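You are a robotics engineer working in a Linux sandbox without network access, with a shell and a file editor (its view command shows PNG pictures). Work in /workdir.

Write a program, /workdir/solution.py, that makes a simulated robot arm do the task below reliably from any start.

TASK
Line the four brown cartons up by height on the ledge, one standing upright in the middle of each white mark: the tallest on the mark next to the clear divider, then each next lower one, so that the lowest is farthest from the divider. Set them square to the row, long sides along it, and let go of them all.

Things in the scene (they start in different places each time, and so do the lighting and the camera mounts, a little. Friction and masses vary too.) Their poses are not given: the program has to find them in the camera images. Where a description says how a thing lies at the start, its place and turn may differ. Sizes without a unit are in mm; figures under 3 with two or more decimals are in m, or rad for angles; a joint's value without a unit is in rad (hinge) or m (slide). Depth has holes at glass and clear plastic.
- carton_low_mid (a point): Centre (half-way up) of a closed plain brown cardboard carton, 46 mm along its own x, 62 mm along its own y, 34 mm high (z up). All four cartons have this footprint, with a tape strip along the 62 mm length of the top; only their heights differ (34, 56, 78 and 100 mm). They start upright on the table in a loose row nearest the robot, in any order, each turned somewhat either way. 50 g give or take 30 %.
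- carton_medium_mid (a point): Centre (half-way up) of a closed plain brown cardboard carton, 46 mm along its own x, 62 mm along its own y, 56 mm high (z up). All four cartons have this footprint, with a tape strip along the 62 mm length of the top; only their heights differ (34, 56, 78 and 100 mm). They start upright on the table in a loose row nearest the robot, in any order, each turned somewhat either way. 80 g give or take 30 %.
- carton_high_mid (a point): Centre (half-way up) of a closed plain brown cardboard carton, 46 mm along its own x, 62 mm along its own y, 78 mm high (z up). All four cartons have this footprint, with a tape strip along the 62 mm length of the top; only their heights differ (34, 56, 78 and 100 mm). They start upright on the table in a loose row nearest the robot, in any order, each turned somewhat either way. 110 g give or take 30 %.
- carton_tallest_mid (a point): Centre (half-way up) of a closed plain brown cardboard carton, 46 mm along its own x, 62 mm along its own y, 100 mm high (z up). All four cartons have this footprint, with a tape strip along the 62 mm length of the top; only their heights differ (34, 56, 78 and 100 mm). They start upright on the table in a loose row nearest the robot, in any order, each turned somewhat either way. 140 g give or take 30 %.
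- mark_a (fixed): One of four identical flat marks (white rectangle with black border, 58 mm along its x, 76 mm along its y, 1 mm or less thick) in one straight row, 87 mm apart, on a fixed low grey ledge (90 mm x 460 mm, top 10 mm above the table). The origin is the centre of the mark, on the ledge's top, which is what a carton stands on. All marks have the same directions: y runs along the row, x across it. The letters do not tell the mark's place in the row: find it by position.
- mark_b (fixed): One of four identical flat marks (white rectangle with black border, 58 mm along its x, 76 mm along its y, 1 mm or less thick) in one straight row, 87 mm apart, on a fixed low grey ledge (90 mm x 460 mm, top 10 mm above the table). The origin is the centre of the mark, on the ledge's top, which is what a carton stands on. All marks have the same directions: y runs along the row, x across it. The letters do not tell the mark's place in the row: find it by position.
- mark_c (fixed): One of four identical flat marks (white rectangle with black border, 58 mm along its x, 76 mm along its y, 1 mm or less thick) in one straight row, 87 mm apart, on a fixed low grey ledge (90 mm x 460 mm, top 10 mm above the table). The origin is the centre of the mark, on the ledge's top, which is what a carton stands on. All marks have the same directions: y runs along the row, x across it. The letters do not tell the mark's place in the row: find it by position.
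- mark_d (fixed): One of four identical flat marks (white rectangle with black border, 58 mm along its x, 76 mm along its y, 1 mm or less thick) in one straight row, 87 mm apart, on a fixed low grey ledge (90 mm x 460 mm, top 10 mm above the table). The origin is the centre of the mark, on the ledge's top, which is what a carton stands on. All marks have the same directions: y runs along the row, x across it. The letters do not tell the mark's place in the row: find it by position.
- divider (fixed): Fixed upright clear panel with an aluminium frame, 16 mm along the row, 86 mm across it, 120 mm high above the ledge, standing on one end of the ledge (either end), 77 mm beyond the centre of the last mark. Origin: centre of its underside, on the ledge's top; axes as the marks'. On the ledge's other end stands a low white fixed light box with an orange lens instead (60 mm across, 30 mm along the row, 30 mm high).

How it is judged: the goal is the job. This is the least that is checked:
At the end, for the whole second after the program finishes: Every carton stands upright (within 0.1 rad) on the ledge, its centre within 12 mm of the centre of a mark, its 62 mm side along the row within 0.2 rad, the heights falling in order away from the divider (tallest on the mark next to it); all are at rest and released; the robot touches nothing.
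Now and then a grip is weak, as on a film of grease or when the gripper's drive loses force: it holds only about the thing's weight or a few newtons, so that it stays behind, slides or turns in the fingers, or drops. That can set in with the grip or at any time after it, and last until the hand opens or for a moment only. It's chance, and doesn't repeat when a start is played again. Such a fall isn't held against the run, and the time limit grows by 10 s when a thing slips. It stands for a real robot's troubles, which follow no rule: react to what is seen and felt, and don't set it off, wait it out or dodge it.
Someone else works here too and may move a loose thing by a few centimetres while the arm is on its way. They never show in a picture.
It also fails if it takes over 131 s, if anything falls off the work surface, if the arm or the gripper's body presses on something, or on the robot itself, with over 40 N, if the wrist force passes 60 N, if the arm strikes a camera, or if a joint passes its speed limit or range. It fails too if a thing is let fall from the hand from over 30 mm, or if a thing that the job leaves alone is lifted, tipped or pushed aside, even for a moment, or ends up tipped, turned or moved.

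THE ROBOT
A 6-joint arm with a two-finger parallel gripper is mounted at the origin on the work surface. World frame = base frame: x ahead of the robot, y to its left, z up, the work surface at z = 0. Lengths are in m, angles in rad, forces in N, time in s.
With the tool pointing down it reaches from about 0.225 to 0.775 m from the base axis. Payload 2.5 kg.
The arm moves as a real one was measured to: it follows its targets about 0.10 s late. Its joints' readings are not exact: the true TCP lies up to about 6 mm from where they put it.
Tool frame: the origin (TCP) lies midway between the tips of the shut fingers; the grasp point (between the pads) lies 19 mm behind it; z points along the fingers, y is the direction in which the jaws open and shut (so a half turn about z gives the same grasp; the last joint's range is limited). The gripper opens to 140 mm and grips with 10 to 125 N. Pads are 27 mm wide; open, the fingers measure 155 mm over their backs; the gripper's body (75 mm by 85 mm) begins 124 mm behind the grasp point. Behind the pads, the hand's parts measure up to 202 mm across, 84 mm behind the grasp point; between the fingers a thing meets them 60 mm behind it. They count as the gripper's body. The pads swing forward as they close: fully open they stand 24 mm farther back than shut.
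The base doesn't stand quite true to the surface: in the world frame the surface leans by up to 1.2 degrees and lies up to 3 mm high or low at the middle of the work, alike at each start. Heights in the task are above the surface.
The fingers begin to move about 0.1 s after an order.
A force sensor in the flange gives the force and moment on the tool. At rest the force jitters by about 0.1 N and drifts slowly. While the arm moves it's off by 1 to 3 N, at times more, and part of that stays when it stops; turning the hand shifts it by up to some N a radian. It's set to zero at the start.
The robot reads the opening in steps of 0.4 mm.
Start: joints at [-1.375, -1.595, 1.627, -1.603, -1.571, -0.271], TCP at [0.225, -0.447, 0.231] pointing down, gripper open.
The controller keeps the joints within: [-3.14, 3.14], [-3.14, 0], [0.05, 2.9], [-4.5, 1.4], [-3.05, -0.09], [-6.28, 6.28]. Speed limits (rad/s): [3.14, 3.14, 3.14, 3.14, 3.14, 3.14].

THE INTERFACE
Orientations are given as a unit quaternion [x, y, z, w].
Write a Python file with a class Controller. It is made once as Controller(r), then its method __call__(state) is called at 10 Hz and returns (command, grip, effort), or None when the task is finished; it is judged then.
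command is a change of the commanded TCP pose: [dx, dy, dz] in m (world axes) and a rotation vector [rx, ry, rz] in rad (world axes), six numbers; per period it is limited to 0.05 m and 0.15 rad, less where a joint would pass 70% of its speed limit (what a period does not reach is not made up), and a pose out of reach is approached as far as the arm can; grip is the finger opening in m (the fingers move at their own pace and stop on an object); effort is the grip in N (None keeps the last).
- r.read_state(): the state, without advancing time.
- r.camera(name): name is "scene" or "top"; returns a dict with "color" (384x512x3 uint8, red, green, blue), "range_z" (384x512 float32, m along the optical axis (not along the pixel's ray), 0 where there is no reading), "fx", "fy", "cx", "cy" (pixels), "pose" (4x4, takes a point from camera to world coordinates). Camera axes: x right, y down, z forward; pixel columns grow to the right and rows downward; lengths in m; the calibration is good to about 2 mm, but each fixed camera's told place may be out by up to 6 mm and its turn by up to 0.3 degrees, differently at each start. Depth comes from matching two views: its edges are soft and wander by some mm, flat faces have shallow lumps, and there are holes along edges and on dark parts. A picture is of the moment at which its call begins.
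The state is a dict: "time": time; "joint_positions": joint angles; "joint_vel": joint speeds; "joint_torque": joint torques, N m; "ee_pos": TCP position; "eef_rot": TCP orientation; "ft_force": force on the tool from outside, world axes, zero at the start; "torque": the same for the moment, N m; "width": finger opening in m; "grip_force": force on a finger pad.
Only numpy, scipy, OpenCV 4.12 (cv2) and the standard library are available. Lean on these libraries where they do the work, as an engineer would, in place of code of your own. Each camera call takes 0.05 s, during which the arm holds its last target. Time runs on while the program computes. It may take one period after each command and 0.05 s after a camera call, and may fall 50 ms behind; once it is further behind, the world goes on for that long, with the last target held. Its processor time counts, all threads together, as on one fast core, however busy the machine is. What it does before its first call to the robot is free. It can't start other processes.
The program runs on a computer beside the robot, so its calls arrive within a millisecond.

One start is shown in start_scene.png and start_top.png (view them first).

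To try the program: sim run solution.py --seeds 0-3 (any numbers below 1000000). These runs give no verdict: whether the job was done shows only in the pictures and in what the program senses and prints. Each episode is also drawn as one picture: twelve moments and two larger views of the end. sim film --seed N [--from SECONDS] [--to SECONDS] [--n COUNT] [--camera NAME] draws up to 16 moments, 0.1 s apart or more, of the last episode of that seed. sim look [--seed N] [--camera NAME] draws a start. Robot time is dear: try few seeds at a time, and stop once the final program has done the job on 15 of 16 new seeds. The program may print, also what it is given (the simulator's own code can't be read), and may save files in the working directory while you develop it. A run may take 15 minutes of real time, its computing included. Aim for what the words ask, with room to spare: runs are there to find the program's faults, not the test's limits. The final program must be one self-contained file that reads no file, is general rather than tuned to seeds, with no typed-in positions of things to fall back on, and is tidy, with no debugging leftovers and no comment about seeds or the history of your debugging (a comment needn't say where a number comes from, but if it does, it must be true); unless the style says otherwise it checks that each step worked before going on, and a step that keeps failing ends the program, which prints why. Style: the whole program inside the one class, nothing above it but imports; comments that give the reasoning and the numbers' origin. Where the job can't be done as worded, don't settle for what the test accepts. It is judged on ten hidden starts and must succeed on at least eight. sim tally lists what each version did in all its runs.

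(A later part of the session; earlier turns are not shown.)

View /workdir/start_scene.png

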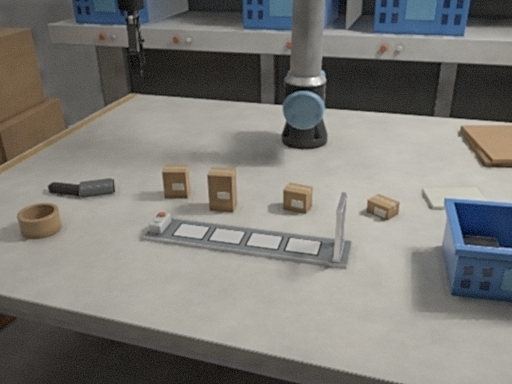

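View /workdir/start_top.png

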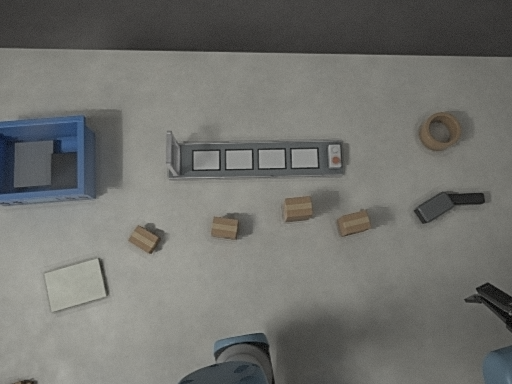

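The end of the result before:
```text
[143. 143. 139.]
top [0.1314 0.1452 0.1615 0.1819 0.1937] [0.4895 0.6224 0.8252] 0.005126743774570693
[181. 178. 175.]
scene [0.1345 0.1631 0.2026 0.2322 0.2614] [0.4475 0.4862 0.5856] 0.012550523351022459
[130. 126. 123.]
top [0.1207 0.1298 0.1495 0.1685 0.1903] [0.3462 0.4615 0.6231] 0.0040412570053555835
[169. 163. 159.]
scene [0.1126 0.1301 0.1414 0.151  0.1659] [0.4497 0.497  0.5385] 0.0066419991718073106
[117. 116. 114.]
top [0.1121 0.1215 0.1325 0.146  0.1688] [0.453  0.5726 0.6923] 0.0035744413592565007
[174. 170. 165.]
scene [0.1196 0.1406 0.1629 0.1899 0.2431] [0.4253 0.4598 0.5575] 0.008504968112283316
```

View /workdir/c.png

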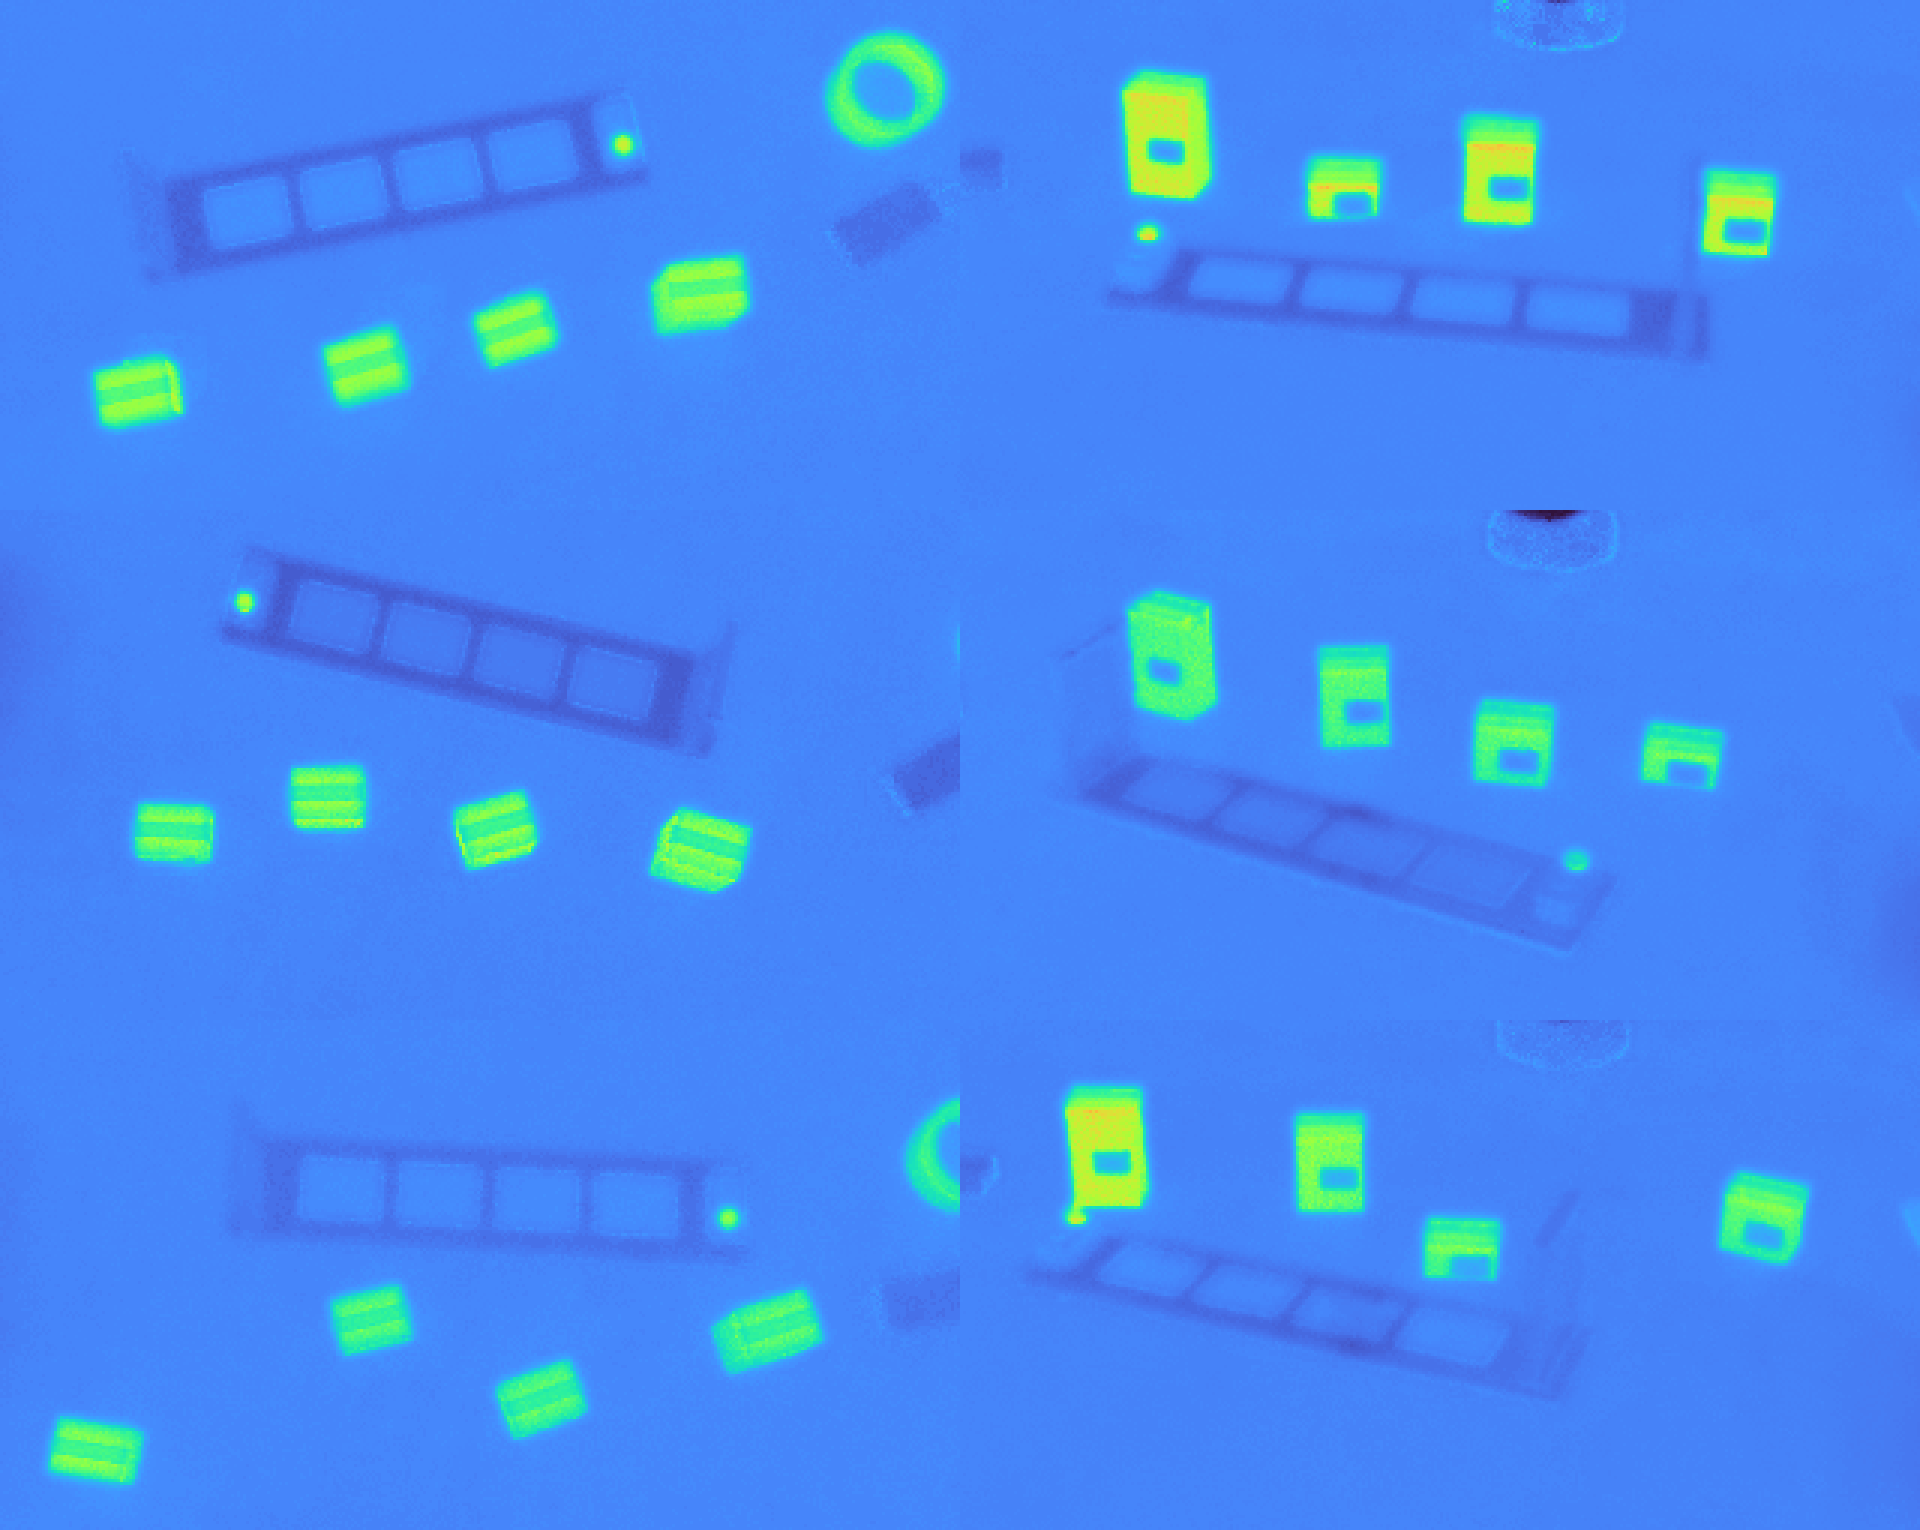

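```bash
cd /workdir; cat > solution.py <<'E'
import cv2
import numpy as np
from scipy import ndimage
from scipy.spatial.transform import Rotation


class Controller:
    """Lines four cartons up by height on the marks of a ledge.

    The job is a loop: survey the table with the arm out of the way, move one carton
    that is not on its mark, survey again. So every placement is checked, and a carton
    that slipped or was moved by someone is simply one that is not on its mark yet.

    Cartons are gripped across their 46 mm side: the fingers then stand before and
    behind the row, not in the 25 mm gaps within it.

    Poses are 4x4 matrices in the table frame: the top camera's world frame, levelled
    so that the table is z = 0. A box's origin is its centre. The hand frame has its
    origin at the TCP, x along the jaws' travel and z up the fingers, so its axes are
    those of the carton it holds. Motions are generators that yield one command a period.
    """

    class GiveUp(Exception):
        """A step keeps failing; the message says which."""

    # Sizes and limits from the task description (m, s). Index 0 is the lowest carton.
    CARTONS = np.array([[0.046, 0.062, h] for h in (0.034, 0.056, 0.078, 0.100)])
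    LEDGE = np.array([0.090, 0.460, 0.010])
    DIVIDER = np.array([0.086, 0.016, 0.120])
    MARK = np.array([0.058, 0.076])
    MARK_PLACES = 0.087 * (np.arange(4) - 1.5)
    DIVIDER_PLACE = MARK_PLACES[-1] + 0.077
    PERIOD = 0.1
    TIME_LIMIT = 131.0
    SLIP_BONUS = 10.0

    # Design choices.
    REACH = (0.26, 0.75)              # a little inside the arm's 0.225 to 0.775 m
    PLACE_TOLERANCE = 0.005           # a carton is 6 mm narrower than its mark on each side
    TURN_TOLERANCE = 0.08             # 2.5 mm at the ends of the long side
    TRAVEL_HEIGHT = 0.17              # fingertips 40 mm above the divider
    CARRY_CLEARANCE = 0.014           # low, so that a dropped carton lands on its base
    OPENINGS = (0.100, 0.084, 0.070)  # 27, 19 or 12 mm of play on each side of a carton
    EFFORT = 25.0                     # N, 14 times the weight of the heaviest carton
    TOUCH_FORCE = 5.0                 # N, above the sensor's 1 to 3 N error in motion
    BUMP_FORCE = 12.0                 # N, for faster moves; far below the wrist's 60 N
    ROUND_TIME = 16.0                 # s allowed for moving one carton and looking again
    MAX_TRIES = 6                     # for each carton

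    # The obstacle map covers the reachable table ahead of the robot.
    MAP_ORIGIN = np.array([0.10, -0.70])
    MAP_SHAPE = (200, 350)
    CELL = 0.004

    TOOL_IN_HAND = np.array([[0.0, -1, 0], [-1, 0, 0], [0, 0, -1]])
    CORNERS = np.array([[x, y, z] for x in (-.5, .5) for y in (-.5, .5) for z in (-.5, .5)])
    X, Y, Z, RX, RY, RZ = range(6)

    def __init__(self, r):
        cv2.setNumThreads(1)
        self.r = r
        self.state = None
        self.target = None            # commanded hand pose, in the robot's frame
        self.grip = self.OPENINGS[0]
        self.deadline = self.TIME_LIMIT
        self.camera_pose = {}
        self.white = {}               # the table's colour in each camera
        self.table = np.eye(4)        # table frame -> robot frame
        self.offset = np.zeros(2)     # where the hand is seen, less where the joints put it
        self.offset_cov = np.eye(2) * 0.006 ** 2
        self.row = self.divider = None
        self.goals = []
        self.cartons = {}
        self.clutter = None
        self.job = self.run()

    def __call__(self, state):
        self.state = state
        try:
            return next(self.job, None)
        except self.GiveUp as reason:
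            self.say(f"giving up: {reason}")
            return None

    def say(self, text):
        print(f"[{self.state['time']:5.1f} s] {text}")

    def name(self, i):
        return f"the {self.CARTONS[i, 2] * 1000:.0f} mm carton"

    # ------------------------------------------------------------------ the job

    def run(self):
        self.calibrate()
        self.target = self.hand_in_robot()
        lookout = self.hand()         # at its start the arm hides nothing of the work
        tries = [0] * 4
        while True:
            self.survey()
            todo = [i for i in range(4) if not self.on_mark(i)]
            if not todo:
                errors = [np.linalg.norm(self.miss(i)) * 1000 for i in range(4)]
                self.say(f"done: all cartons seen within {max(errors):.1f} mm of their marks")
                return
            if self.state["time"] + self.ROUND_TIME > self.deadline:
                raise self.GiveUp(f"no time left to put {self.name(todo[0])} on its mark")
            i, opening, route = self.choose(todo)
            tries[i] += 1
            if tries[i] > self.MAX_TRIES:
                raise self.GiveUp(f"{self.name(i)} is off its mark after {self.MAX_TRIES} tries")
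            trouble = (yield from self.pick(i, opening)) or (yield from self.place(i, route))
            self.say(f"{self.name(i)}: {trouble or 'set down'}")
            self.just_placed = None if trouble else i
            yield from self.move(self.at_height(self.hand(), self.TRAVEL_HEIGHT), 0.25)
            yield from self.move(lookout, 0.5)
            yield from self.settle()

    def miss(self, i):
        return self.cartons[i][:2, 3] - self.goals[i][:2, 3]

    def on_mark(self, i):
        turn = self.difference(self.goals[i], self.cartons[i])[3:]
        return (np.linalg.norm(self.miss(i)) < self.PLACE_TOLERANCE
                and np.linalg.norm(turn) < self.TURN_TOLERANCE)

    def pick(self, i, opening):
        """Closes the hand on carton i. Returns None, or what went wrong."""
        carton, grasp = self.cartons[i], self.grasp_pose(i)
        top = carton[2, 3] + self.CARTONS[i, 2] / 2
        self.grip = opening
        yield from self.move(self.at_height(grasp, self.TRAVEL_HEIGHT), 0.5)
        yield from self.settle()

        # The carton may be moved at any time, so it is watched all the way down. Where it
        # can't be seen, the fingertips pass its top slowly enough to stop by feel.
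        before, _, visible = self.fit(i, carton, [self.look("scene")], [self.X])
        bumped = self.force_guard(self.BUMP_FORCE)
        for height, speed in ((top + 0.025, 0.2),
                              (top - 0.018, 0.1 if visible else 0.015), (grasp[2, 3], 0.1)):
            trouble = yield from self.move(self.at_height(grasp, height), speed,
                                           lambda: bumped() or self.displaced(i))
            if trouble:
                return trouble
        yield from self.settle()

        yield from self.set_fingers(0.0)
        if not self.holding():
            yield from self.release(opening)
            return "the fingers did not close on it squarely"

        # The jaws centre the carton, so its shift shows where the hand really is.
        after, match, seen = self.fit(i, carton, [self.look("scene")], [self.X], search=8)
        if visible and seen and match > 0.6 and carton[2, 2] > 0.99:
            self.learn_offset(carton[None, :2, 0], self.difference(before, after)[:1], 0.002)
        return None

    def displaced(self, i):
        seen, match, visible = self.fit(i, self.cartons[i], [self.look("scene")], [self.X, self.Y])
        shift = np.linalg.norm(seen[:3, 3] - self.cartons[i][:3, 3])
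        return "it has been moved" if visible and (match < 0.5 or shift > 0.008) else None

    def place(self, i, route):
        """Carries the gripped carton along the route and sets it on its mark.

        Returns None, or what went wrong. Either way the hand ends up open and empty.
        """
        hand = self.hand()
        in_hand = np.linalg.inv(hand) @ self.standing(i)
        in_hand = self.pose([0, *in_hand[1:3, 3]])     # centred and squared by the jaws
        to_hand = np.linalg.inv(in_hand)

        # A gripped carton can only slide along the pads or turn between them. Slip is
        # measured against the first picture of it in the hand, which cancels the fit's bias.
        freedoms = [self.Y, self.Z, self.RX]
        first = np.linalg.inv(hand) @ self.fit(i, hand @ in_hand, [self.look("scene")], freedoms)[0]
        bumped = self.force_guard(self.BUMP_FORCE)
        slip, refuge = np.zeros(6), route[0]

        def watch():
            nonlocal slip, refuge
            expected = self.hand() @ first
            if self.would_stand(expected[:2, 3], self.yaw(expected)):
                refuge = self.hand() @ in_hand
            if not self.holding():
                return "it slipped out of the fingers"
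            seen, match, visible = self.fit(i, expected, [self.look("scene")], freedoms, search=8)
            if visible and match > 0.4:
                slip = self.difference(expected, seen)
            if (visible and match <= 0.4) or np.linalg.norm(slip[:3]) > 0.006 or abs(slip[3]) > 0.15:
                return "it slipped in the fingers"
            return bumped()

        for waypoint in route:
            trouble = yield from self.move(waypoint @ to_hand, 0.2, watch)
            if trouble:
                break
        yield from self.settle()
        trouble = watch() or trouble

        if trouble:
            if "slipped" in trouble:
                self.deadline += self.SLIP_BONUS
            if self.state["width"] < self.CARTONS[0, 2] - 0.005:
                yield from self.release(self.OPENINGS[-1])
                return trouble
            # Level the carton over the last spot where it can stand, to be gripped afresh.
            in_hand = in_hand @ self.pose(slip[:3], slip[3:])
            height = (self.hand() @ in_hand)[2, 3]
            yield from self.move(self.at_height(refuge, height) @ np.linalg.inv(in_hand), 0.06,
                                 self.force_guard(self.BUMP_FORCE))
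            yield from self.settle()

        # Lower until the surface is felt, at most 6 mm (the arm's error) past its height.
        carton = self.hand() @ in_hand
        gap = carton[2, 3] - self.CARTONS[i, 2] / 2 - self.ground(carton)
        touched = yield from self.move(self.pose([0, 0, -max(gap, 0) - 0.006]) @ self.hand(), 0.012,
                                       self.force_guard(self.TOUCH_FORCE))
        self.cartons[i] = self.hand() @ in_hand
        yield from self.release(self.widest_opening(i, self.hand()) or self.OPENINGS[-1])
        return trouble or (None if touched else "no touch-down was felt")

    def learn_offset(self, directions, error, sigma):
        """Kalman update of the offset between cameras and arm (each is out by up to 6 mm)."""
        cov = self.offset_cov + np.eye(2) * 0.001 ** 2     # it varies a little over the table
        gain = cov @ directions.T @ np.linalg.inv(
            directions @ cov @ directions.T + np.eye(len(error)) * sigma ** 2)
        self.offset = self.offset + gain @ error
        self.offset_cov = cov - gain @ directions @ cov

    # ------------------------------------------------------------------ planning

    def choose(self, todo):
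        """The next carton, its finger opening and its route.

        Lower cartons go first, as on the ledge they hide least from the scene camera,
        unless they are hemmed in or would have to be lifted over another.
        """
        options = []
        for i in todo:
            opening = self.widest_opening(i, self.grasp_pose(i))
            under_goal = self.highest(self.obstacles(i), self.CARTONS[i, :2] + 0.004,
                                      self.yaw(self.row))[self.cells(self.goals[i][:2, 3])]
            if opening and under_goal < 2 * self.LEDGE[2]:
                height, route = self.route(i)
                options.append((height, i, opening, route))
                if height < 2 * self.LEDGE[2]:
                    break
        if not options:
            raise self.GiveUp("each remaining carton has no room for the fingers or a blocked mark")
        return min(options)[1:]

    def standing(self, i):
        """Carton i's pose once the jaws have squeezed it upright, should it lean."""
        carton = self.cartons[i]
        return self.at_height(carton, self.ground(carton) + self.CARTONS[i, 2] / 2)

    def grasp_pose(self, i):
        """Fingertips 50 mm below the top (the hand has room for 79), but 14 mm or more
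        above the base, to clear the ledge. The carton then hangs from above its centre."""
        height = self.CARTONS[i, 2]
        return self.standing(i) @ self.pose([0, 0, max(0.014, height - 0.050) - height / 2])

    def widest_opening(self, i, hand):
        """The widest opening at which the hand clears all but carton i, or None."""
        heights, cell = self.obstacles(i), self.cells(hand[:2, 3])
        for opening in self.OPENINGS:
            # Footprint and height above the TCP of the pads (15 mm more than the opening,
            # 27 mm wide) and of the links behind them (62 mm more; their width and height
            # are cautious estimates), each with 5 mm to spare all round.
            parts = (((opening + 0.025, 0.037), -0.003), ((opening + 0.072, 0.050), 0.050))
            if all(self.highest(heights, size, self.yaw(hand))[cell] < hand[2, 3] + above
                   for size, above in parts):
                return opening
        return None

    def route(self, i):
        """The height to be cleared and carton i's waypoints from lift-off to over its mark.

        The candidates have three legs: step out of the start, cross over while turning
        square to the row, step in to the mark. Each step has one of 12 directions, or is void.
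        """
        start, goal, size = self.standing(i), self.goals[i], self.CARTONS[i]
        steps = [(0, 0)] + [(d * np.cos(a), d * np.sin(a))
                            for d in (0.045, 0.09, 0.14) for a in np.arange(12) * np.pi / 6]
        a, b = start[:2, 3], goal[:2, 3]
        corners = np.array([[a, a + out, b + into, b] for out in steps for into in steps])
        along = np.linspace(0, 1, 50)
        legs = np.diff(corners, axis=1)
        points = corners[:, :3, None] + legs[:, :, None] * along[:, None]
        yaws = np.linspace(self.yaw(start), self.yaw(goal), 5)
        layer = np.rint(4 * np.array([0 * along, along, 0 * along + 1])).astype(int)

        heights = self.obstacles(i)
        tips = self.grasp_pose(i)[2, 3] - self.ground(start)
        parts = ((size[:2], 0.0), ((0.066, 0.027), tips), ((0.130, 0.040), tips + 0.050))

        def to_clear(margin):
            maps = np.array([np.max([self.highest(heights, np.add(part, 2 * margin), yaw) - above
                                     for part, above in parts], axis=0) for yaw in yaws])
            return maps[(layer, *self.cells(points))]

        # Going round is preferred to going over; close shaves, and stretches along the
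        # ledge's edge where the carton could not be put down, count as longer.
        height = to_clear(0.006).max(axis=(1, 2))
        close = to_clear(0.020) > height[:, None, None] + 0.001
        weight = 1 + 5 * close + ~self.would_stand(points, yaws[layer])
        lengths = np.linalg.norm(legs, axis=2)
        radius = np.linalg.norm(points, axis=3)
        beyond = np.abs(radius - np.clip(radius, *self.REACH)).max(axis=(1, 2))
        cost = (lengths * weight.mean(axis=2) + 0.04 * (lengths > 0)).sum(axis=1)
        best = np.argmin(cost + 20 * height + 200 * beyond)
        z = height[best] + self.CARRY_CLEARANCE + size[2] / 2
        return height[best], [self.pose([*xy, z], [0, 0, yaw])
                              for xy, yaw in zip(corners[best], yaws[[0, 0, -1, -1]])]

    def ledge_distances(self, xy, yaw):
        """How far a carton's centre, and how far its outline, lie outside the ledge."""
        outside = np.abs((xy - self.row[:2, 3]) @ self.row[:2, :2]) - self.LEDGE[:2] / 2
        turn = np.asarray(yaw - self.yaw(self.row))[..., None]
        half = self.CARTONS[0, :2] / 2
        extent = np.abs(np.cos(turn)) * half + np.abs(np.sin(turn)) * half[::-1]
        return outside.max(axis=-1), (outside - extent).max(axis=-1)

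    def would_stand(self, xy, yaw):
        centre, outline = self.ledge_distances(xy, yaw)
        return (centre < -0.015) | (outline > 0.005)

    def ground(self, carton):
        return self.LEDGE[2] * (self.ledge_distances(carton[:2, 3], self.yaw(carton))[1] < -0.002)

    def obstacles(self, i):
        """Height map of everything but carton i."""
        heights = self.clutter.copy()
        for pose, size in [(self.row, self.LEDGE)] + self.other_boxes(i):
            corners = self.apply(pose, self.CORNERS * size)
            outline = cv2.convexHull(np.int32(self.cells(corners[:, :2])[::-1]).T.copy())
            box = cv2.fillConvexPoly(np.zeros_like(heights), outline, corners[:, 2].max())
            heights = np.maximum(heights, box)
        return heights

    def other_boxes(self, i):
        return [(self.divider, self.DIVIDER)] + [
            (pose, self.CARTONS[j]) for j, pose in self.cartons.items() if j != i]

    def highest(self, heights, size, yaw):
        """For each cell, the highest thing under a rectangle centred on it."""
        n = int(np.hypot(*size) / 2 / self.CELL) + 1
        grid = np.moveaxis(np.mgrid[-n:n + 1, -n:n + 1], 0, -1) * self.CELL
        local = grid @ self.pose(turn=[0, 0, yaw])[:2, :2]
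        return cv2.dilate(heights, np.uint8((np.abs(local) <= np.divide(size, 2)).all(axis=-1)))

    def cells(self, xy):
        index = np.rint((xy - self.MAP_ORIGIN) / self.CELL).astype(int)
        index = np.clip(index, 0, np.subtract(self.MAP_SHAPE, 1))
        return index[..., 0], index[..., 1]

    # ------------------------------------------------------------------ seeing the fixed things

    def calibrate(self):
        """Ties both cameras to the table and the marks, and works out the four goals."""
        views, tables = {}, []
        for name in ("top", "scene"):
            view = self.capture(name, 3)
            table, self.white[name] = self.find_table(view)
            view["pose"] = np.linalg.inv(table) @ view["pose"]
            views[name] = view
            tables.append(self.difference(np.eye(4), table))

        middle = self.pose([np.mean(self.REACH), 0, self.LEDGE[2] / 2])
        self.row = self.find_row(views["top"], middle, 0.5, np.arange(-1.56, 1.6, 0.06))
        row_in_scene = self.find_row(views["scene"], self.row, 0.24, [0.0])
        views["scene"]["pose"] = self.row @ np.linalg.inv(row_in_scene) @ views["scene"]["pose"]
        self.camera_pose = {name: view["pose"] for name, view in views.items()}

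        # The cameras give the table's lean well, but its height only to 6 mm or so, and
        # it is known to lie within 3 mm of zero in the middle: meet them half-way.
        mean = np.mean(tables, axis=0)
        self.table = self.pose(mean[:3], mean[3:])
        height = self.apply(self.table, [np.mean(self.REACH), 0, 0])[2]
        self.table[2, 3] += np.clip(height / 2, -0.003, 0.003) - height

        # The divider's frame shows in depth, well above the light box at the other end.
        points = np.vstack([self.cloud(view)[view["range_z"] > 0] for view in views.values()])
        x, y, z = self.apply(np.linalg.inv(self.row), points).T
        high = (np.abs(x) < 0.05) & (z > 0.07) & (z < 0.14)
        votes = [np.sum(high & (np.abs(y - end * self.DIVIDER_PLACE) < 0.02)) for end in (-1, 1)]
        if max(votes) < 3 * min(votes) + 10:
            raise self.GiveUp("can't tell at which end of the ledge the divider stands")
        end = 1 if votes[1] > votes[0] else -1

        def on_ledge(place, size):
            return self.row @ self.pose([0, end * place, (self.LEDGE[2] + size[2]) / 2])

        self.divider = on_ledge(self.DIVIDER_PLACE, self.DIVIDER)
        self.goals = [on_ledge(*pair) for pair in zip(self.MARK_PLACES, self.CARTONS)]

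    def find_table(self, view):
        """The table's pose and colour, from a plane fitted to the low points within reach."""
        points, colours = self.cloud(view)[::2, ::2], view["color"][::2, ::2]
        radius = np.linalg.norm(points[..., :2], axis=-1)
        low = (np.abs(points[..., 2]) < 0.04) & (points[..., 0] > 0.2) & (radius < self.REACH[1])
        points, colours = points[low], colours[low]
        terms = np.c_[points[:, :2], np.ones(len(points))]
        keep = np.ones(len(points), bool)
        for tolerance in (0.010, 0.006, 0.004, 0.004, 0.004):
            plane = np.linalg.lstsq(terms[keep], points[keep, 2], rcond=None)[0]
            keep = np.abs(terms @ plane - points[:, 2]) < tolerance
        if keep.sum() < 1000:
            raise self.GiveUp("can't see the table")
        return self.pose([0, 0, plane[2]], [plane[1], -plane[0], 0]), np.median(colours[keep], axis=0)

    def find_row(self, view, guess, radius, turns):
        """The ledge's pose, by matching a drawing of the marks to a plan view of its top."""
        grey = view["color"].mean(axis=2)

        def grid(half_x, half_y, step):
            nx, ny = round(half_x / step), round(half_y / step)
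            x, y = np.mgrid[-nx:nx + 1, -ny:ny + 1] * step
            return np.dstack([x, y, np.full_like(x, self.LEDGE[2] / 2)])

        def plan(pose, points):
            pixels = self.project(view, self.apply(pose, points))[0]
            return cv2.remap(grey, np.float32(pixels), None, cv2.INTER_LINEAR)

        # At 1 mm a pixel: white marks, black borders (about 3 mm in the pictures), grey ledge.
        fine = grid(0.040, 0.180, 0.001)
        outside = np.maximum(np.abs(fine[..., 0]) - self.MARK[0] / 2,
                             np.abs(fine[..., 1:2] - self.MARK_PLACES).min(axis=2) - self.MARK[1] / 2)
        drawing = np.select([outside < -0.0035, outside < -0.0005], [1.0, 0.0], 0.5)
        drawing = cv2.GaussianBlur(np.float32(drawing + drawing[::-1, ::-1]), (0, 0), 2)

        coarse, small, found = grid(radius, radius, 0.004), drawing[::4, ::4].copy(), []
        for turn in turns:
            pose = guess @ self.pose(turn=[0, 0, turn])
            scores = cv2.matchTemplate(plan(pose, coarse), small, cv2.TM_CCOEFF_NORMED)
            _, score, _, (column, line) = cv2.minMaxLoc(scores)
            centre = coarse[line + small.shape[0] // 2, column + small.shape[1] // 2]
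            found.append((score, pose @ self.pose([*centre[:2], 0])))
        pose = max(found, key=lambda item: item[0])[1]
        try:
            score, warp = cv2.findTransformECC(drawing, plan(pose, fine),
                                               np.eye(2, 3, dtype=np.float32), cv2.MOTION_EUCLIDEAN)
        except cv2.error:
            score = 0.0
        if score < 0.6:
            raise self.GiveUp("can't find the row of marks")
        centre = np.array(drawing.shape[::-1]) // 2
        dy, dx = (warp @ [*centre, 1] - centre) * 0.001
        return pose @ self.pose([dx, dy, 0], [0, 0, np.arcsin(warp[0, 1])])

    # ------------------------------------------------------------------ seeing the cartons

    def survey(self):
        """Finds the four cartons and maps whatever else stands on the table."""
        for _ in range(3):
            top, scene = self.look("top", 3), self.look("scene")
            points = self.cloud(top)
            self.cartons = {}
            rough = {i: self.find_top(i, top, points) for i in range(4)}
            self.cartons = {i: pose for i, pose in rough.items() if pose is not None}
            self.cartons = {i: self.refine(i, [top, scene]) for i in self.cartons}
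            missing = [i for i in range(4) if self.cartons.get(i) is None]
            if not missing:
                break
        else:
            raise self.GiveUp(f"can't see {self.name(missing[0])} standing; it may have toppled")

        # Depth edges are soft, so the cartons are cut out with 5 pixels to spare.
        rest = ~self.covered(top, [(self.cartons[i], self.CARTONS[i]) for i in range(4)], 5)
        points = points[rest & (points[..., 2] > 0.02) & (points[..., 2] < self.TRAVEL_HEIGHT)]
        self.clutter = np.zeros(self.MAP_SHAPE, np.float32)
        np.maximum.at(self.clutter, self.cells(points[:, :2]), points[:, 2])

    def find_top(self, i, view, points):
        """A first pose of carton i, from a brown patch at the height of its top, or None."""
        size = self.CARTONS[i]
        # Heights differ by 22 mm, so a band that wide holds one carton, on or off the ledge.
        # Opening by 7 pixels (17 mm) removes side faces and thin things like a roll of tape.
        band = np.abs(points[..., 2] - size[2] - self.LEDGE[2] / 2) < 0.011
        mask = cv2.medianBlur(np.uint8(band & (view["brown"] > 0)), 3)
        labels, count = ndimage.label(cv2.morphologyEx(mask, cv2.MORPH_OPEN, np.ones((7, 7))))
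        best, best_match = None, 0.4
        for label in range(1, count + 1):
            centre, sides, angle = cv2.minAreaRect(np.float32(points[(labels == label) & band, :2]))
            if not (0.4 < np.prod(sides) / np.prod(size[:2]) < 1.6 and np.hypot(*centre) < 0.8):
                continue
            for yaw in np.radians(angle + np.arange(4) * 45):
                yaw -= np.pi * np.round((yaw - self.yaw(self.row)) / np.pi)
                pose = self.pose([*centre, size[2] / 2], [0, 0, yaw])
                pose[2, 3] += self.ground(pose)
                pose, match, _ = self.fit(i, pose, [view], [self.X, self.Y, self.RZ])
                if match > best_match:
                    best, best_match = pose, match
        return best

    def refine(self, i, views):
        """Carton i's pose from both cameras, or None if their pictures don't bear it out."""
        pose, match, _ = self.fit(i, self.cartons[i], views, [self.X, self.Y, self.RZ], search=3)
        if match < 0.8 or not self.would_stand(pose[:2, 3], self.yaw(pose)):
            leaning, better, _ = self.fit(i, pose, views, list(range(6)), search=8)
            if better > match and leaning[2, 2] < np.cos(0.1):
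                pose, match = leaning, better
        return pose if match > 0.6 else None

    def fit(self, i, pose, views, freedoms, search=5):
        """Moves carton i's outline onto the edges of the brown regions in the views.

        Only the listed freedoms, in the carton's own axes, are used; edges are first sought
        up to `search` pixels away, then ever nearer. Returns the pose, the share of the
        unhidden outline that lies on an edge, and whether enough of it is unhidden to tell.
        """
        hidden = [self.covered(view, self.other_boxes(i), 2) | view["dark"] for view in views]
        scale = np.repeat([0.001, 0.02], 3)[freedoms]     # steps that move an edge about alike
        for reach in (search, search, (search + 2) / 2, 2.5, 2):
            parts = [self.edges(i, pose, *pair, reach) for pair in zip(views, hidden)]
            slopes, gaps, unhidden = (np.concatenate(part) for part in zip(*parts))
            found = unhidden & np.isfinite(gaps)
            slopes, gaps = slopes[found][:, freedoms] * scale, gaps[found]
            weights = np.ones(len(gaps))
            for _ in range(5):        # damped least squares, with stray edges weighted down
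                weighted = slopes.T * weights
                step = np.linalg.solve(weighted @ slopes + 0.1 * np.eye(len(scale)), weighted @ gaps)
                left = gaps - slopes @ step
                weights = 1 / (1 + (left / 0.7) ** 2)
            change = np.zeros(6)
            change[freedoms] = step * scale
            pose = pose @ self.pose(change[:3], change[3:])
        return pose, np.sum(np.abs(left) < 1.2) / max(unhidden.sum(), 1), unhidden.mean() > 0.35

    def edges(self, i, pose, view, hidden, reach):
        """For points a pixel apart on carton i's outline: their outward motion per unit of
        each freedom, the distance out to the nearest brown edge (inf if there is none
        within reach), and whether they are in plain view."""
        corners = self.CORNERS * self.CARTONS[i]
        pixels = self.project(view, self.apply(pose, corners))[0]
        hull = cv2.convexHull(np.float32(pixels), returnPoints=False).ravel()
        points, normals = [], []
        for a, b in zip(hull, np.roll(hull, -1)):
            du, dv = pixels[b] - pixels[a]
            length = np.hypot(du, dv)
            points.append(np.linspace(corners[a], corners[b], int(length) + 1)[1:-1])
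            normals.append(np.tile([dv / length, -du / length], (len(points[-1]), 1)))
        points, normals = np.vstack(points), np.vstack(normals)
        pixels, depth = self.project(view, self.apply(pose, points))

        axes = np.eye(3)[:, None]
        nudged = np.vstack([points + 1e-5 * axes, points + 1e-5 * np.cross(axes, points)])
        slopes = ((self.project(view, self.apply(pose, nudged))[0] - pixels) * normals).sum(axis=2).T / 1e-5

        def sample(image, where, order=0):
            return ndimage.map_coordinates(image, [where[..., 1], where[..., 0]], order=order)

        out = np.arange(-reach, reach + 0.1, 0.5)
        brown = sample(view["brown"], pixels[:, None] + normals[:, None] * out[:, None], order=1)
        inner, outer = brown[:, :-1], brown[:, 1:]
        crossings = np.where((inner > 0) & (outer <= 0),
                             out[:-1] + 0.5 * inner / np.maximum(inner - outer, 1e-9), np.inf)
        gaps = crossings[np.arange(len(points)), np.abs(crossings).argmin(axis=1)]

        # Hidden: at a black finger, by another box, or behind something 80 mm nearer.
        edge = pixels + normals * np.where(np.isfinite(gaps), gaps, 0)[:, None]
        blocked = sample(hidden, pixels) | sample(hidden, edge) | (sample(view["near"], pixels) < depth - 0.08)
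        return slopes, gaps, ~blocked

    def covered(self, view, boxes, margin):
        """The pixels within `margin` pixels of the boxes' outlines."""
        mask = np.zeros(view["range_z"].shape, np.uint8)
        for pose, size in boxes:
            pixels = self.project(view, self.apply(pose, self.CORNERS * size))[0]
            cv2.fillConvexPoly(mask, cv2.convexHull(np.int32(np.rint(pixels))), 1)
        return cv2.dilate(mask, np.ones((2 * margin + 1,) * 2)) > 0

    def capture(self, name, count):
        """The mean of some pictures; depth is kept where most of them have a reading."""
        frames = [self.r.camera(name) for _ in range(count)]
        depths = np.array([frame["range_z"] for frame in frames])
        readings = np.count_nonzero(depths, axis=0)
        depth = np.where(readings > count / 2, depths.sum(axis=0) / np.maximum(readings, 1), 0)
        colour = sum(np.float32(frame["color"]) for frame in frames) / count
        return dict(frames[0], color=colour, range_z=np.float32(depth))

    def look(self, name, count=1):
        """A picture in the table frame, with the maps that the outline fit needs."""
        view = self.capture(name, count)
        red, green, blue = (view["color"][..., k] / self.white[name][k] for k in range(3))
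        view["pose"] = self.camera_pose[name]
        # With the table as white, this ratio measures about 0.15 on cardboard and 0 on the
        # table, lit or shaded; the edge lies half-way.
        view["brown"] = (red - blue) / (red + blue + 0.05) - 0.075
        view["dark"] = cv2.dilate(np.uint8((green < 0.36) & (view["brown"] < 0)), np.ones((5, 5))) > 0
        view["near"] = cv2.erode(np.where(view["range_z"] > 0, view["range_z"], np.inf), np.ones((3, 3)))
        return view

    def cloud(self, view):
        depth = view["range_z"]
        v, u = np.indices(depth.shape)
        return self.apply(view["pose"], np.dstack([(u - view["cx"]) / view["fx"] * depth,
                                                   (v - view["cy"]) / view["fy"] * depth, depth]))

    @staticmethod
    def project(view, points):
        """The points' pixels and depths."""
        local = (points - view["pose"][:3, 3]) @ view["pose"][:3, :3]
        pixels = local[..., :2] / local[..., 2:] * [view["fx"], view["fy"]] + [view["cx"], view["cy"]]
        return pixels, local[..., 2]

    # ------------------------------------------------------------------ moving and feeling

    def table_in_robot(self):
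        return self.table @ self.pose([*-self.offset, 0])

    def hand_in_robot(self):
        pose = self.pose(self.state["ee_pos"])
        pose[:3, :3] = Rotation.from_quat(self.state["eef_rot"]).as_matrix() @ self.TOOL_IN_HAND.T
        return pose

    def hand(self):
        return np.linalg.inv(self.table_in_robot()) @ self.hand_in_robot()

    def command(self, target):
        turn = Rotation.from_matrix(target[:3, :3] @ self.target[:3, :3].T).as_rotvec()
        shift = target[:3, 3] - self.target[:3, 3]
        self.target = target
        return np.r_[shift, turn], self.grip, self.EFFORT

    def move(self, goal, speed, guard=None):
        """Moves the hand in a straight line, turning at up to 1 rad/s.

        If the guard reports something, the arm stops and the report is returned.
        """
        start = self.target
        change = self.difference(start, self.table_in_robot() @ goal)
        duration = max(np.linalg.norm(change[:3]) / speed, np.linalg.norm(change[3:]))
        if duration < 1e-6:
            return None
        # Steady speed, with ramps that keep the acceleration within 1 m/s^2.
        steps = np.convolve(*(np.ones(int(np.ceil(t / self.PERIOD))) for t in (duration, speed)))
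        for share in np.cumsum(steps) / steps.sum():
            yield self.command(start @ self.pose(share * change[:3], share * change[3:]))
            report = guard and guard()
            if report:
                yield self.command(self.hand_in_robot())     # the target runs ahead: call it back
                yield from self.settle()
                return report
        return None

    def settle(self):
        """Waits for the arm, which follows 0.1 s late, to reach its target."""
        for _ in range(10):
            yield self.command(self.target)
            error = np.linalg.norm(self.state["ee_pos"] - self.target[:3, 3])
            if error < 0.001 and np.abs(self.state["joint_vel"]).max() < 0.02:
                return
        if error > 0.005:
            raise self.GiveUp(f"the arm stays {error * 1000:.0f} mm short of its target")

    def force_guard(self, limit):
        """A guard against contact. The sensor drifts, so it counts from the present reading."""
        zero = np.array(self.state["ft_force"])
        return lambda: "contact was felt" if np.linalg.norm(self.state["ft_force"] - zero) > limit else None

    def set_fingers(self, opening):
        """Orders an opening and waits until the fingers, which start 0.1 s late, have stopped."""
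        self.grip = opening
        for period in range(30):
            width = self.state["width"]
            yield self.command(self.target)
            if period >= 3 and abs(self.state["width"] - width) < 0.0005:
                return

    def release(self, opening):
        for _ in range(3):
            yield from self.set_fingers(opening)
            if self.state["width"] > opening - 0.005:
                return
        raise self.GiveUp("the fingers don't open")

    def holding(self):
        return abs(self.state["width"] - self.CARTONS[0, 0]) < 0.005

    # ------------------------------------------------------------------ poses

    @staticmethod
    def pose(place=(0, 0, 0), turn=(0, 0, 0)):
        pose = np.eye(4)
        pose[:3, :3] = Rotation.from_rotvec(turn).as_matrix()
        pose[:3, 3] = place
        return pose

    @staticmethod
    def difference(a, b):
        """The shift and rotation vector that lead from pose a to pose b, in a's axes."""
        relative = np.linalg.inv(a) @ b
        return np.r_[relative[:3, 3], Rotation.from_matrix(relative[:3, :3]).as_rotvec()]

    @staticmethod
    def apply(pose, points):
        return points @ pose[:3, :3].T + pose[:3, 3]

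    @staticmethod
    def yaw(pose):
        return np.arctan2(pose[1, 0], pose[0, 0])

    def at_height(self, pose, z):
        """The upright pose with the same place and heading, at height z."""
        return self.pose([*pose[:2, 3], z], [0, 0, self.yaw(pose)])
E
python3 - <<'E'
s=open('/workdir/solution.py').read()
s=s.replace("""        while True:
            self.survey()
            todo""","""        self.survey()
        while True:
            todo""")
s=s.replace("""            self.just_placed = None if trouble else i
""","")
s=s.replace("""            yield from self.move(lookout, 0.5)
            yield from self.settle()
""","""            yield from self.move(lookout, 0.5)
            yield from self.settle()
            self.survey()
            # A small miss is what remains of the hand's offset; a large one has another cause.
            if not trouble and np.linalg.norm(self.miss(i)) < 0.012:
                across = self.row[None, :2, 0]
                self.learn_offset(across, across @ self.miss(i), 0.001)
""")
open('/workdir/solution.py','w').write(s)
E
cat > off.py <<'E'
from u import *
import time
from solution import Controller
class R:
    def __init__(s,d): s.d=d;s.k=0
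    def camera(s,n): s.k+=1;return s.d[n][s.k%3]
ims=[]
for sd in range(8):
    d=load(sd);c=Controller(R(d));c.state=d['st'];t=time.process_time();c.calibrate();t1=time.process_time();c.survey();t2=time.process_time()
    ch=c.choose([0,1,2,3]);t3=time.process_time();c.displaced(0);t4=time.process_time()
    print(sd,'row',c.row[:3,3],round(c.yaw(c.row),3),'div',c.divider[:2,3],'t',np.diff([t,t1,t2,t3,t4]),ch[:2],[w[:3,3].round(3).tolist() for w in ch[2]])
    V=[c.look('top'),c.look('scene')]
    for i,p in c.cartons.items():
        o=[c.fit(i,p,[v],[0,1,5]) for v in V]
        print('   ',i,p[:2,3],round(c.yaw(p),2),*[((c.difference(p,q)[[0,1,5]]*[1e3,1e3,1]).round(2).tolist(),round(float(m),2)) for q,m,_ in o],c.widest_opening(i,c.grasp_pose(i)))
    row=[]
    for v,(y,x) in zip(V,((110,110),(140,100))):
        im=cv2.resize(np.uint8(v['color'][...,::-1]),None,fx=3,fy=3,interpolation=cv2.INTER_CUBIC)
        for p,s in c.other_boxes(-1)+[(c.at_height(g,.01),np.r_[c.MARK,0]) for g in c.goals]:
            px=c.project(v,c.apply(p,c.CORNERS*s))[0]*3+1
            cv2.polylines(im,[cv2.convexHull(np.int32(px.round()))],True,(0,255,0))
        row.append(im[y*3:y*3+480,x*3:x*3+900])
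    ims.append(np.hstack(row))
cv2.imwrite('c.png',np.vstack([ims[k] for k in(1,4,6)]))
E
OMP_NUM_THREADS=1 python3 off.py
```

View /workdir/c.png

```text
0 row [ 0.6309 -0.0794  0.005 ] -0.177 div [ 0.5944 -0.2836] t [0.4689 0.1816 0.2032 0.0122] (0, 0.1) [[0.475, 0.042, 0.041], [0.475, 0.042, 0.041], [0.654, 0.049, 0.041], [0.654, 0.049, 0.041]]
    0 [0.4749 0.0416] 0.17 ([-0.19, 0.26, -0.03], 1.0) ([3.34, 0.19, 0.04], 0.74) 0.1
    1 [ 0.4414 -0.0593] 0.36 ([0.01, -0.2, 0.02], 1.0) ([0.86, 0.25, -0.03], 0.94) 0.1
    2 [ 0.4583 -0.1953] -0.16 ([0.05, -0.89, 0.01], 1.0) ([1.11, 2.23, 0.04], 0.99) 0.1
    3 [0.3946 0.2308] 0.44 ([0.32, 1.1, 0.04], 1.0) ([1.73, -1.72, -0.1], 0.9) 0.1
1 row [0.5941 0.0377 0.005 ] 0.163 div [0.5605 0.2425] t [0.5648 0.1589 0.1838 0.0131] (0, 0.1) [[0.456, -0.066, 0.041], [0.456, -0.066, 0.041], [0.615, -0.091, 0.041], [0.615, -0.091, 0.041]]
    0 [ 0.456 -0.066] 0.32 ([-0.69, -0.75, -0.02], 0.97) ([2.97, 0.51, 0.01], 0.96) 0.1
    1 [0.4132 0.2583] 0.14 ([-0.25, 1.01, 0.04], 1.0) ([2.72, -2.31, 0.03], 1.0) 0.1
    2 [0.4255 0.0624] 0.25 ([-0.19, -0.02, 0.01], 1.0) ([1.28, 0.23, -0.02], 0.99) 0.1
    3 [ 0.4731 -0.2216] 0.1 ([0.18, -1.66, -0.02], 1.0) ([3.85, 2.32, 0.06], 0.98) 0.1
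2 row [ 0.6832 -0.0506  0.005 ] -0.147 div [ 0.6527 -0.2558] t [0.5694 0.1778 0.1752 0.0117] (0, 0.1) [[0.39, -0.247, 0.045], [0.32, -0.126, 0.045], [0.702, 0.079, 0.045], [0.702, 0.079, 0.045]]
    0 [ 0.3901 -0.2474] 0.29 ([-0.05, 0.07, 0.01], 0.99) ([0.25, 0.04, -0.03], 0.85) 0.1
    1 [0.5061 0.1061] 0.17 ([0.16, -0.63, -0.02], 0.99) ([-0.34, 0.45, 0.01], 1.0) 0.1
    2 [ 0.4987 -0.126 ] 0.07 ([0.04, -0.12, -0.0], 0.98) ([-0.2, 0.05, 0.01], 1.0) 0.1
    3 [0.4408 0.2231] -0.16 ([0.35, -0.9, -0.02], 0.98) ([-1.78, 0.29, 0.05], 0.98) 0.1
3 row [ 0.6146 -0.035   0.005 ] 0.028 div [0.6088 0.1724] t [0.468  0.1781 0.156  0.0112] (0, 0.1) [[0.444, 0.241, 0.045], [0.444, 0.241, 0.045], [0.618, -0.075, 0.045], [0.618, -0.165, 0.045]]
    0 [0.4444 0.2412] -0.29 ([-0.16, -0.73, 0.0], 0.99) ([2.65, 1.52, 0.01], 0.84) 0.1
    1 [ 0.4228 -0.2471] 0.24 ([-0.2, 0.72, -0.01], 0.94) ([1.92, -0.02, 0.02], 1.0) 0.1
    2 [0.4272 0.0882] 0.2 ([-0.24, -0.74, -0.02], 1.0) ([1.5, 0.5, 0.01], 0.99) 0.1
    3 [ 0.4395 -0.0929] 0.38 ([-0.22, 0.11, 0.01], 0.95) ([1.65, 0.58, -0.03], 1.0) 0.1
4 row [ 0.6393 -0.0216  0.005 ] -0.156 div [ 0.607  -0.2265] t [0.4518 0.1545 0.1606 0.0111] (0, 0.1) [[0.447, 0.226, 0.041], [0.486, 0.248, 0.041], [0.615, 0.107, 0.041], [0.66, 0.107, 0.041]]
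    0 [0.4469 0.2257] 0.08 ([-0.16, -0.1, -0.03], 1.0) ([5.74, 0.79, 0.03], 0.65) 0.1
    1 [0.4875 0.0928] 0.17 ([0.13, -0.06, -0.05], 1.0) ([-0.62, 0.09, 0.04], 0.69) 0.1
    2 [ 0.4691 -0.0538] 0.36 ([0.11, -0.02, 0.0], 0.98) ([-0.65, -0.33, 0.09], 0.74) 0.1
    3 [ 0.4658 -0.2296] -0.19 ([-0.61, 1.13, -0.01], 1.0) ([2.7, 0.03, 0.03], 0.91) 0.1
5 row [0.6443 0.0365 0.005 ] -0.081 div [ 0.6275 -0.1703] t [0.5195 0.175  0.1846 0.0125] (0, 0.1) [[0.429, -0.073, 0.041], [0.429, -0.073, 0.041], [0.655, 0.167, 0.041], [0.655, 0.167, 0.041]]
    0 [ 0.4293 -0.0729] -0.27 ([0.14, -1.4, 0.02], 1.0) ([0.83, 1.67, -0.02], 0.99) 0.1
    1 [0.4412 0.0804] -0.33 ([-0.1, -0.38, -0.0], 1.0) ([0.86, 1.65, 0.08], 0.95) 0.1
    2 [ 0.4186 -0.2463] -0.27 ([-0.11, -0.47, 0.01], 0.98) ([1.56, 2.39, -0.12], 0.99) 0.1
    3 [0.4305 0.2556] 0.06 ([-0.78, -0.45, -0.07], 1.0) ([1.7, 0.3, 0.02], 0.97) 0.1
6 row [ 0.6014 -0.0633  0.005 ] -0.042 div [0.6101 0.144 ] t [0.4826 0.1807 0.1869 0.0124] (0, 0.1) [[0.489, 0.037, 0.041], [0.489, 0.037, 0.041], [0.596, -0.194, 0.041], [0.596, -0.194, 0.041]]
    0 [0.4893 0.0372] 0.28 ([-0.13, -0.13, -0.02], 0.96) ([3.19, 0.16, -0.02], 0.71) 0.1
    1 [0.3731 0.2663] -0.11 ([0.17, -0.52, -0.04], 0.93) ([1.01, 0.8, 0.08], 0.85) 0.1
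    2 [ 0.4197 -0.107 ] 0.41 ([-0.13, -0.01, -0.05], 0.95) ([0.83, -1.02, -0.07], 0.93) 0.1
    3 [ 0.4775 -0.2954] 0.37 ([-0.26, 0.15, -0.02], 0.85) ([2.42, 0.41, 0.02], 0.96) 0.1
7 row [0.6287 0.0154 0.005 ] -0.096 div [0.6487 0.2219] t [0.4908 0.2004 0.1855 0.0122] (0, 0.1) [[0.45, 0.032, 0.041], [0.45, 0.032, 0.041], [0.616, -0.024, 0.041], [0.616, -0.114, 0.041]]
    0 [0.4503 0.0319] -0.32 ([-0.16, -0.2, -0.01], 1.0) ([5.59, 2.38, -0.0], 0.81) 0.1
    1 [0.4122 0.2868] -0.52 ([-0.56, 0.74, -0.01], 1.0) ([6.35, 1.31, 0.27], 0.7) 0.1
    2 [ 0.4517 -0.2483] 0.42 ([-0.3, -1.59, -0.03], 1.0) ([5.5, 1.03, 0.03], 0.93) 0.1
    3 [ 0.4865 -0.0967] 0.31 ([-0.33, -0.63, -0.04], 1.0) ([3.58, 0.56, 0.02], 0.94) 0.1
```

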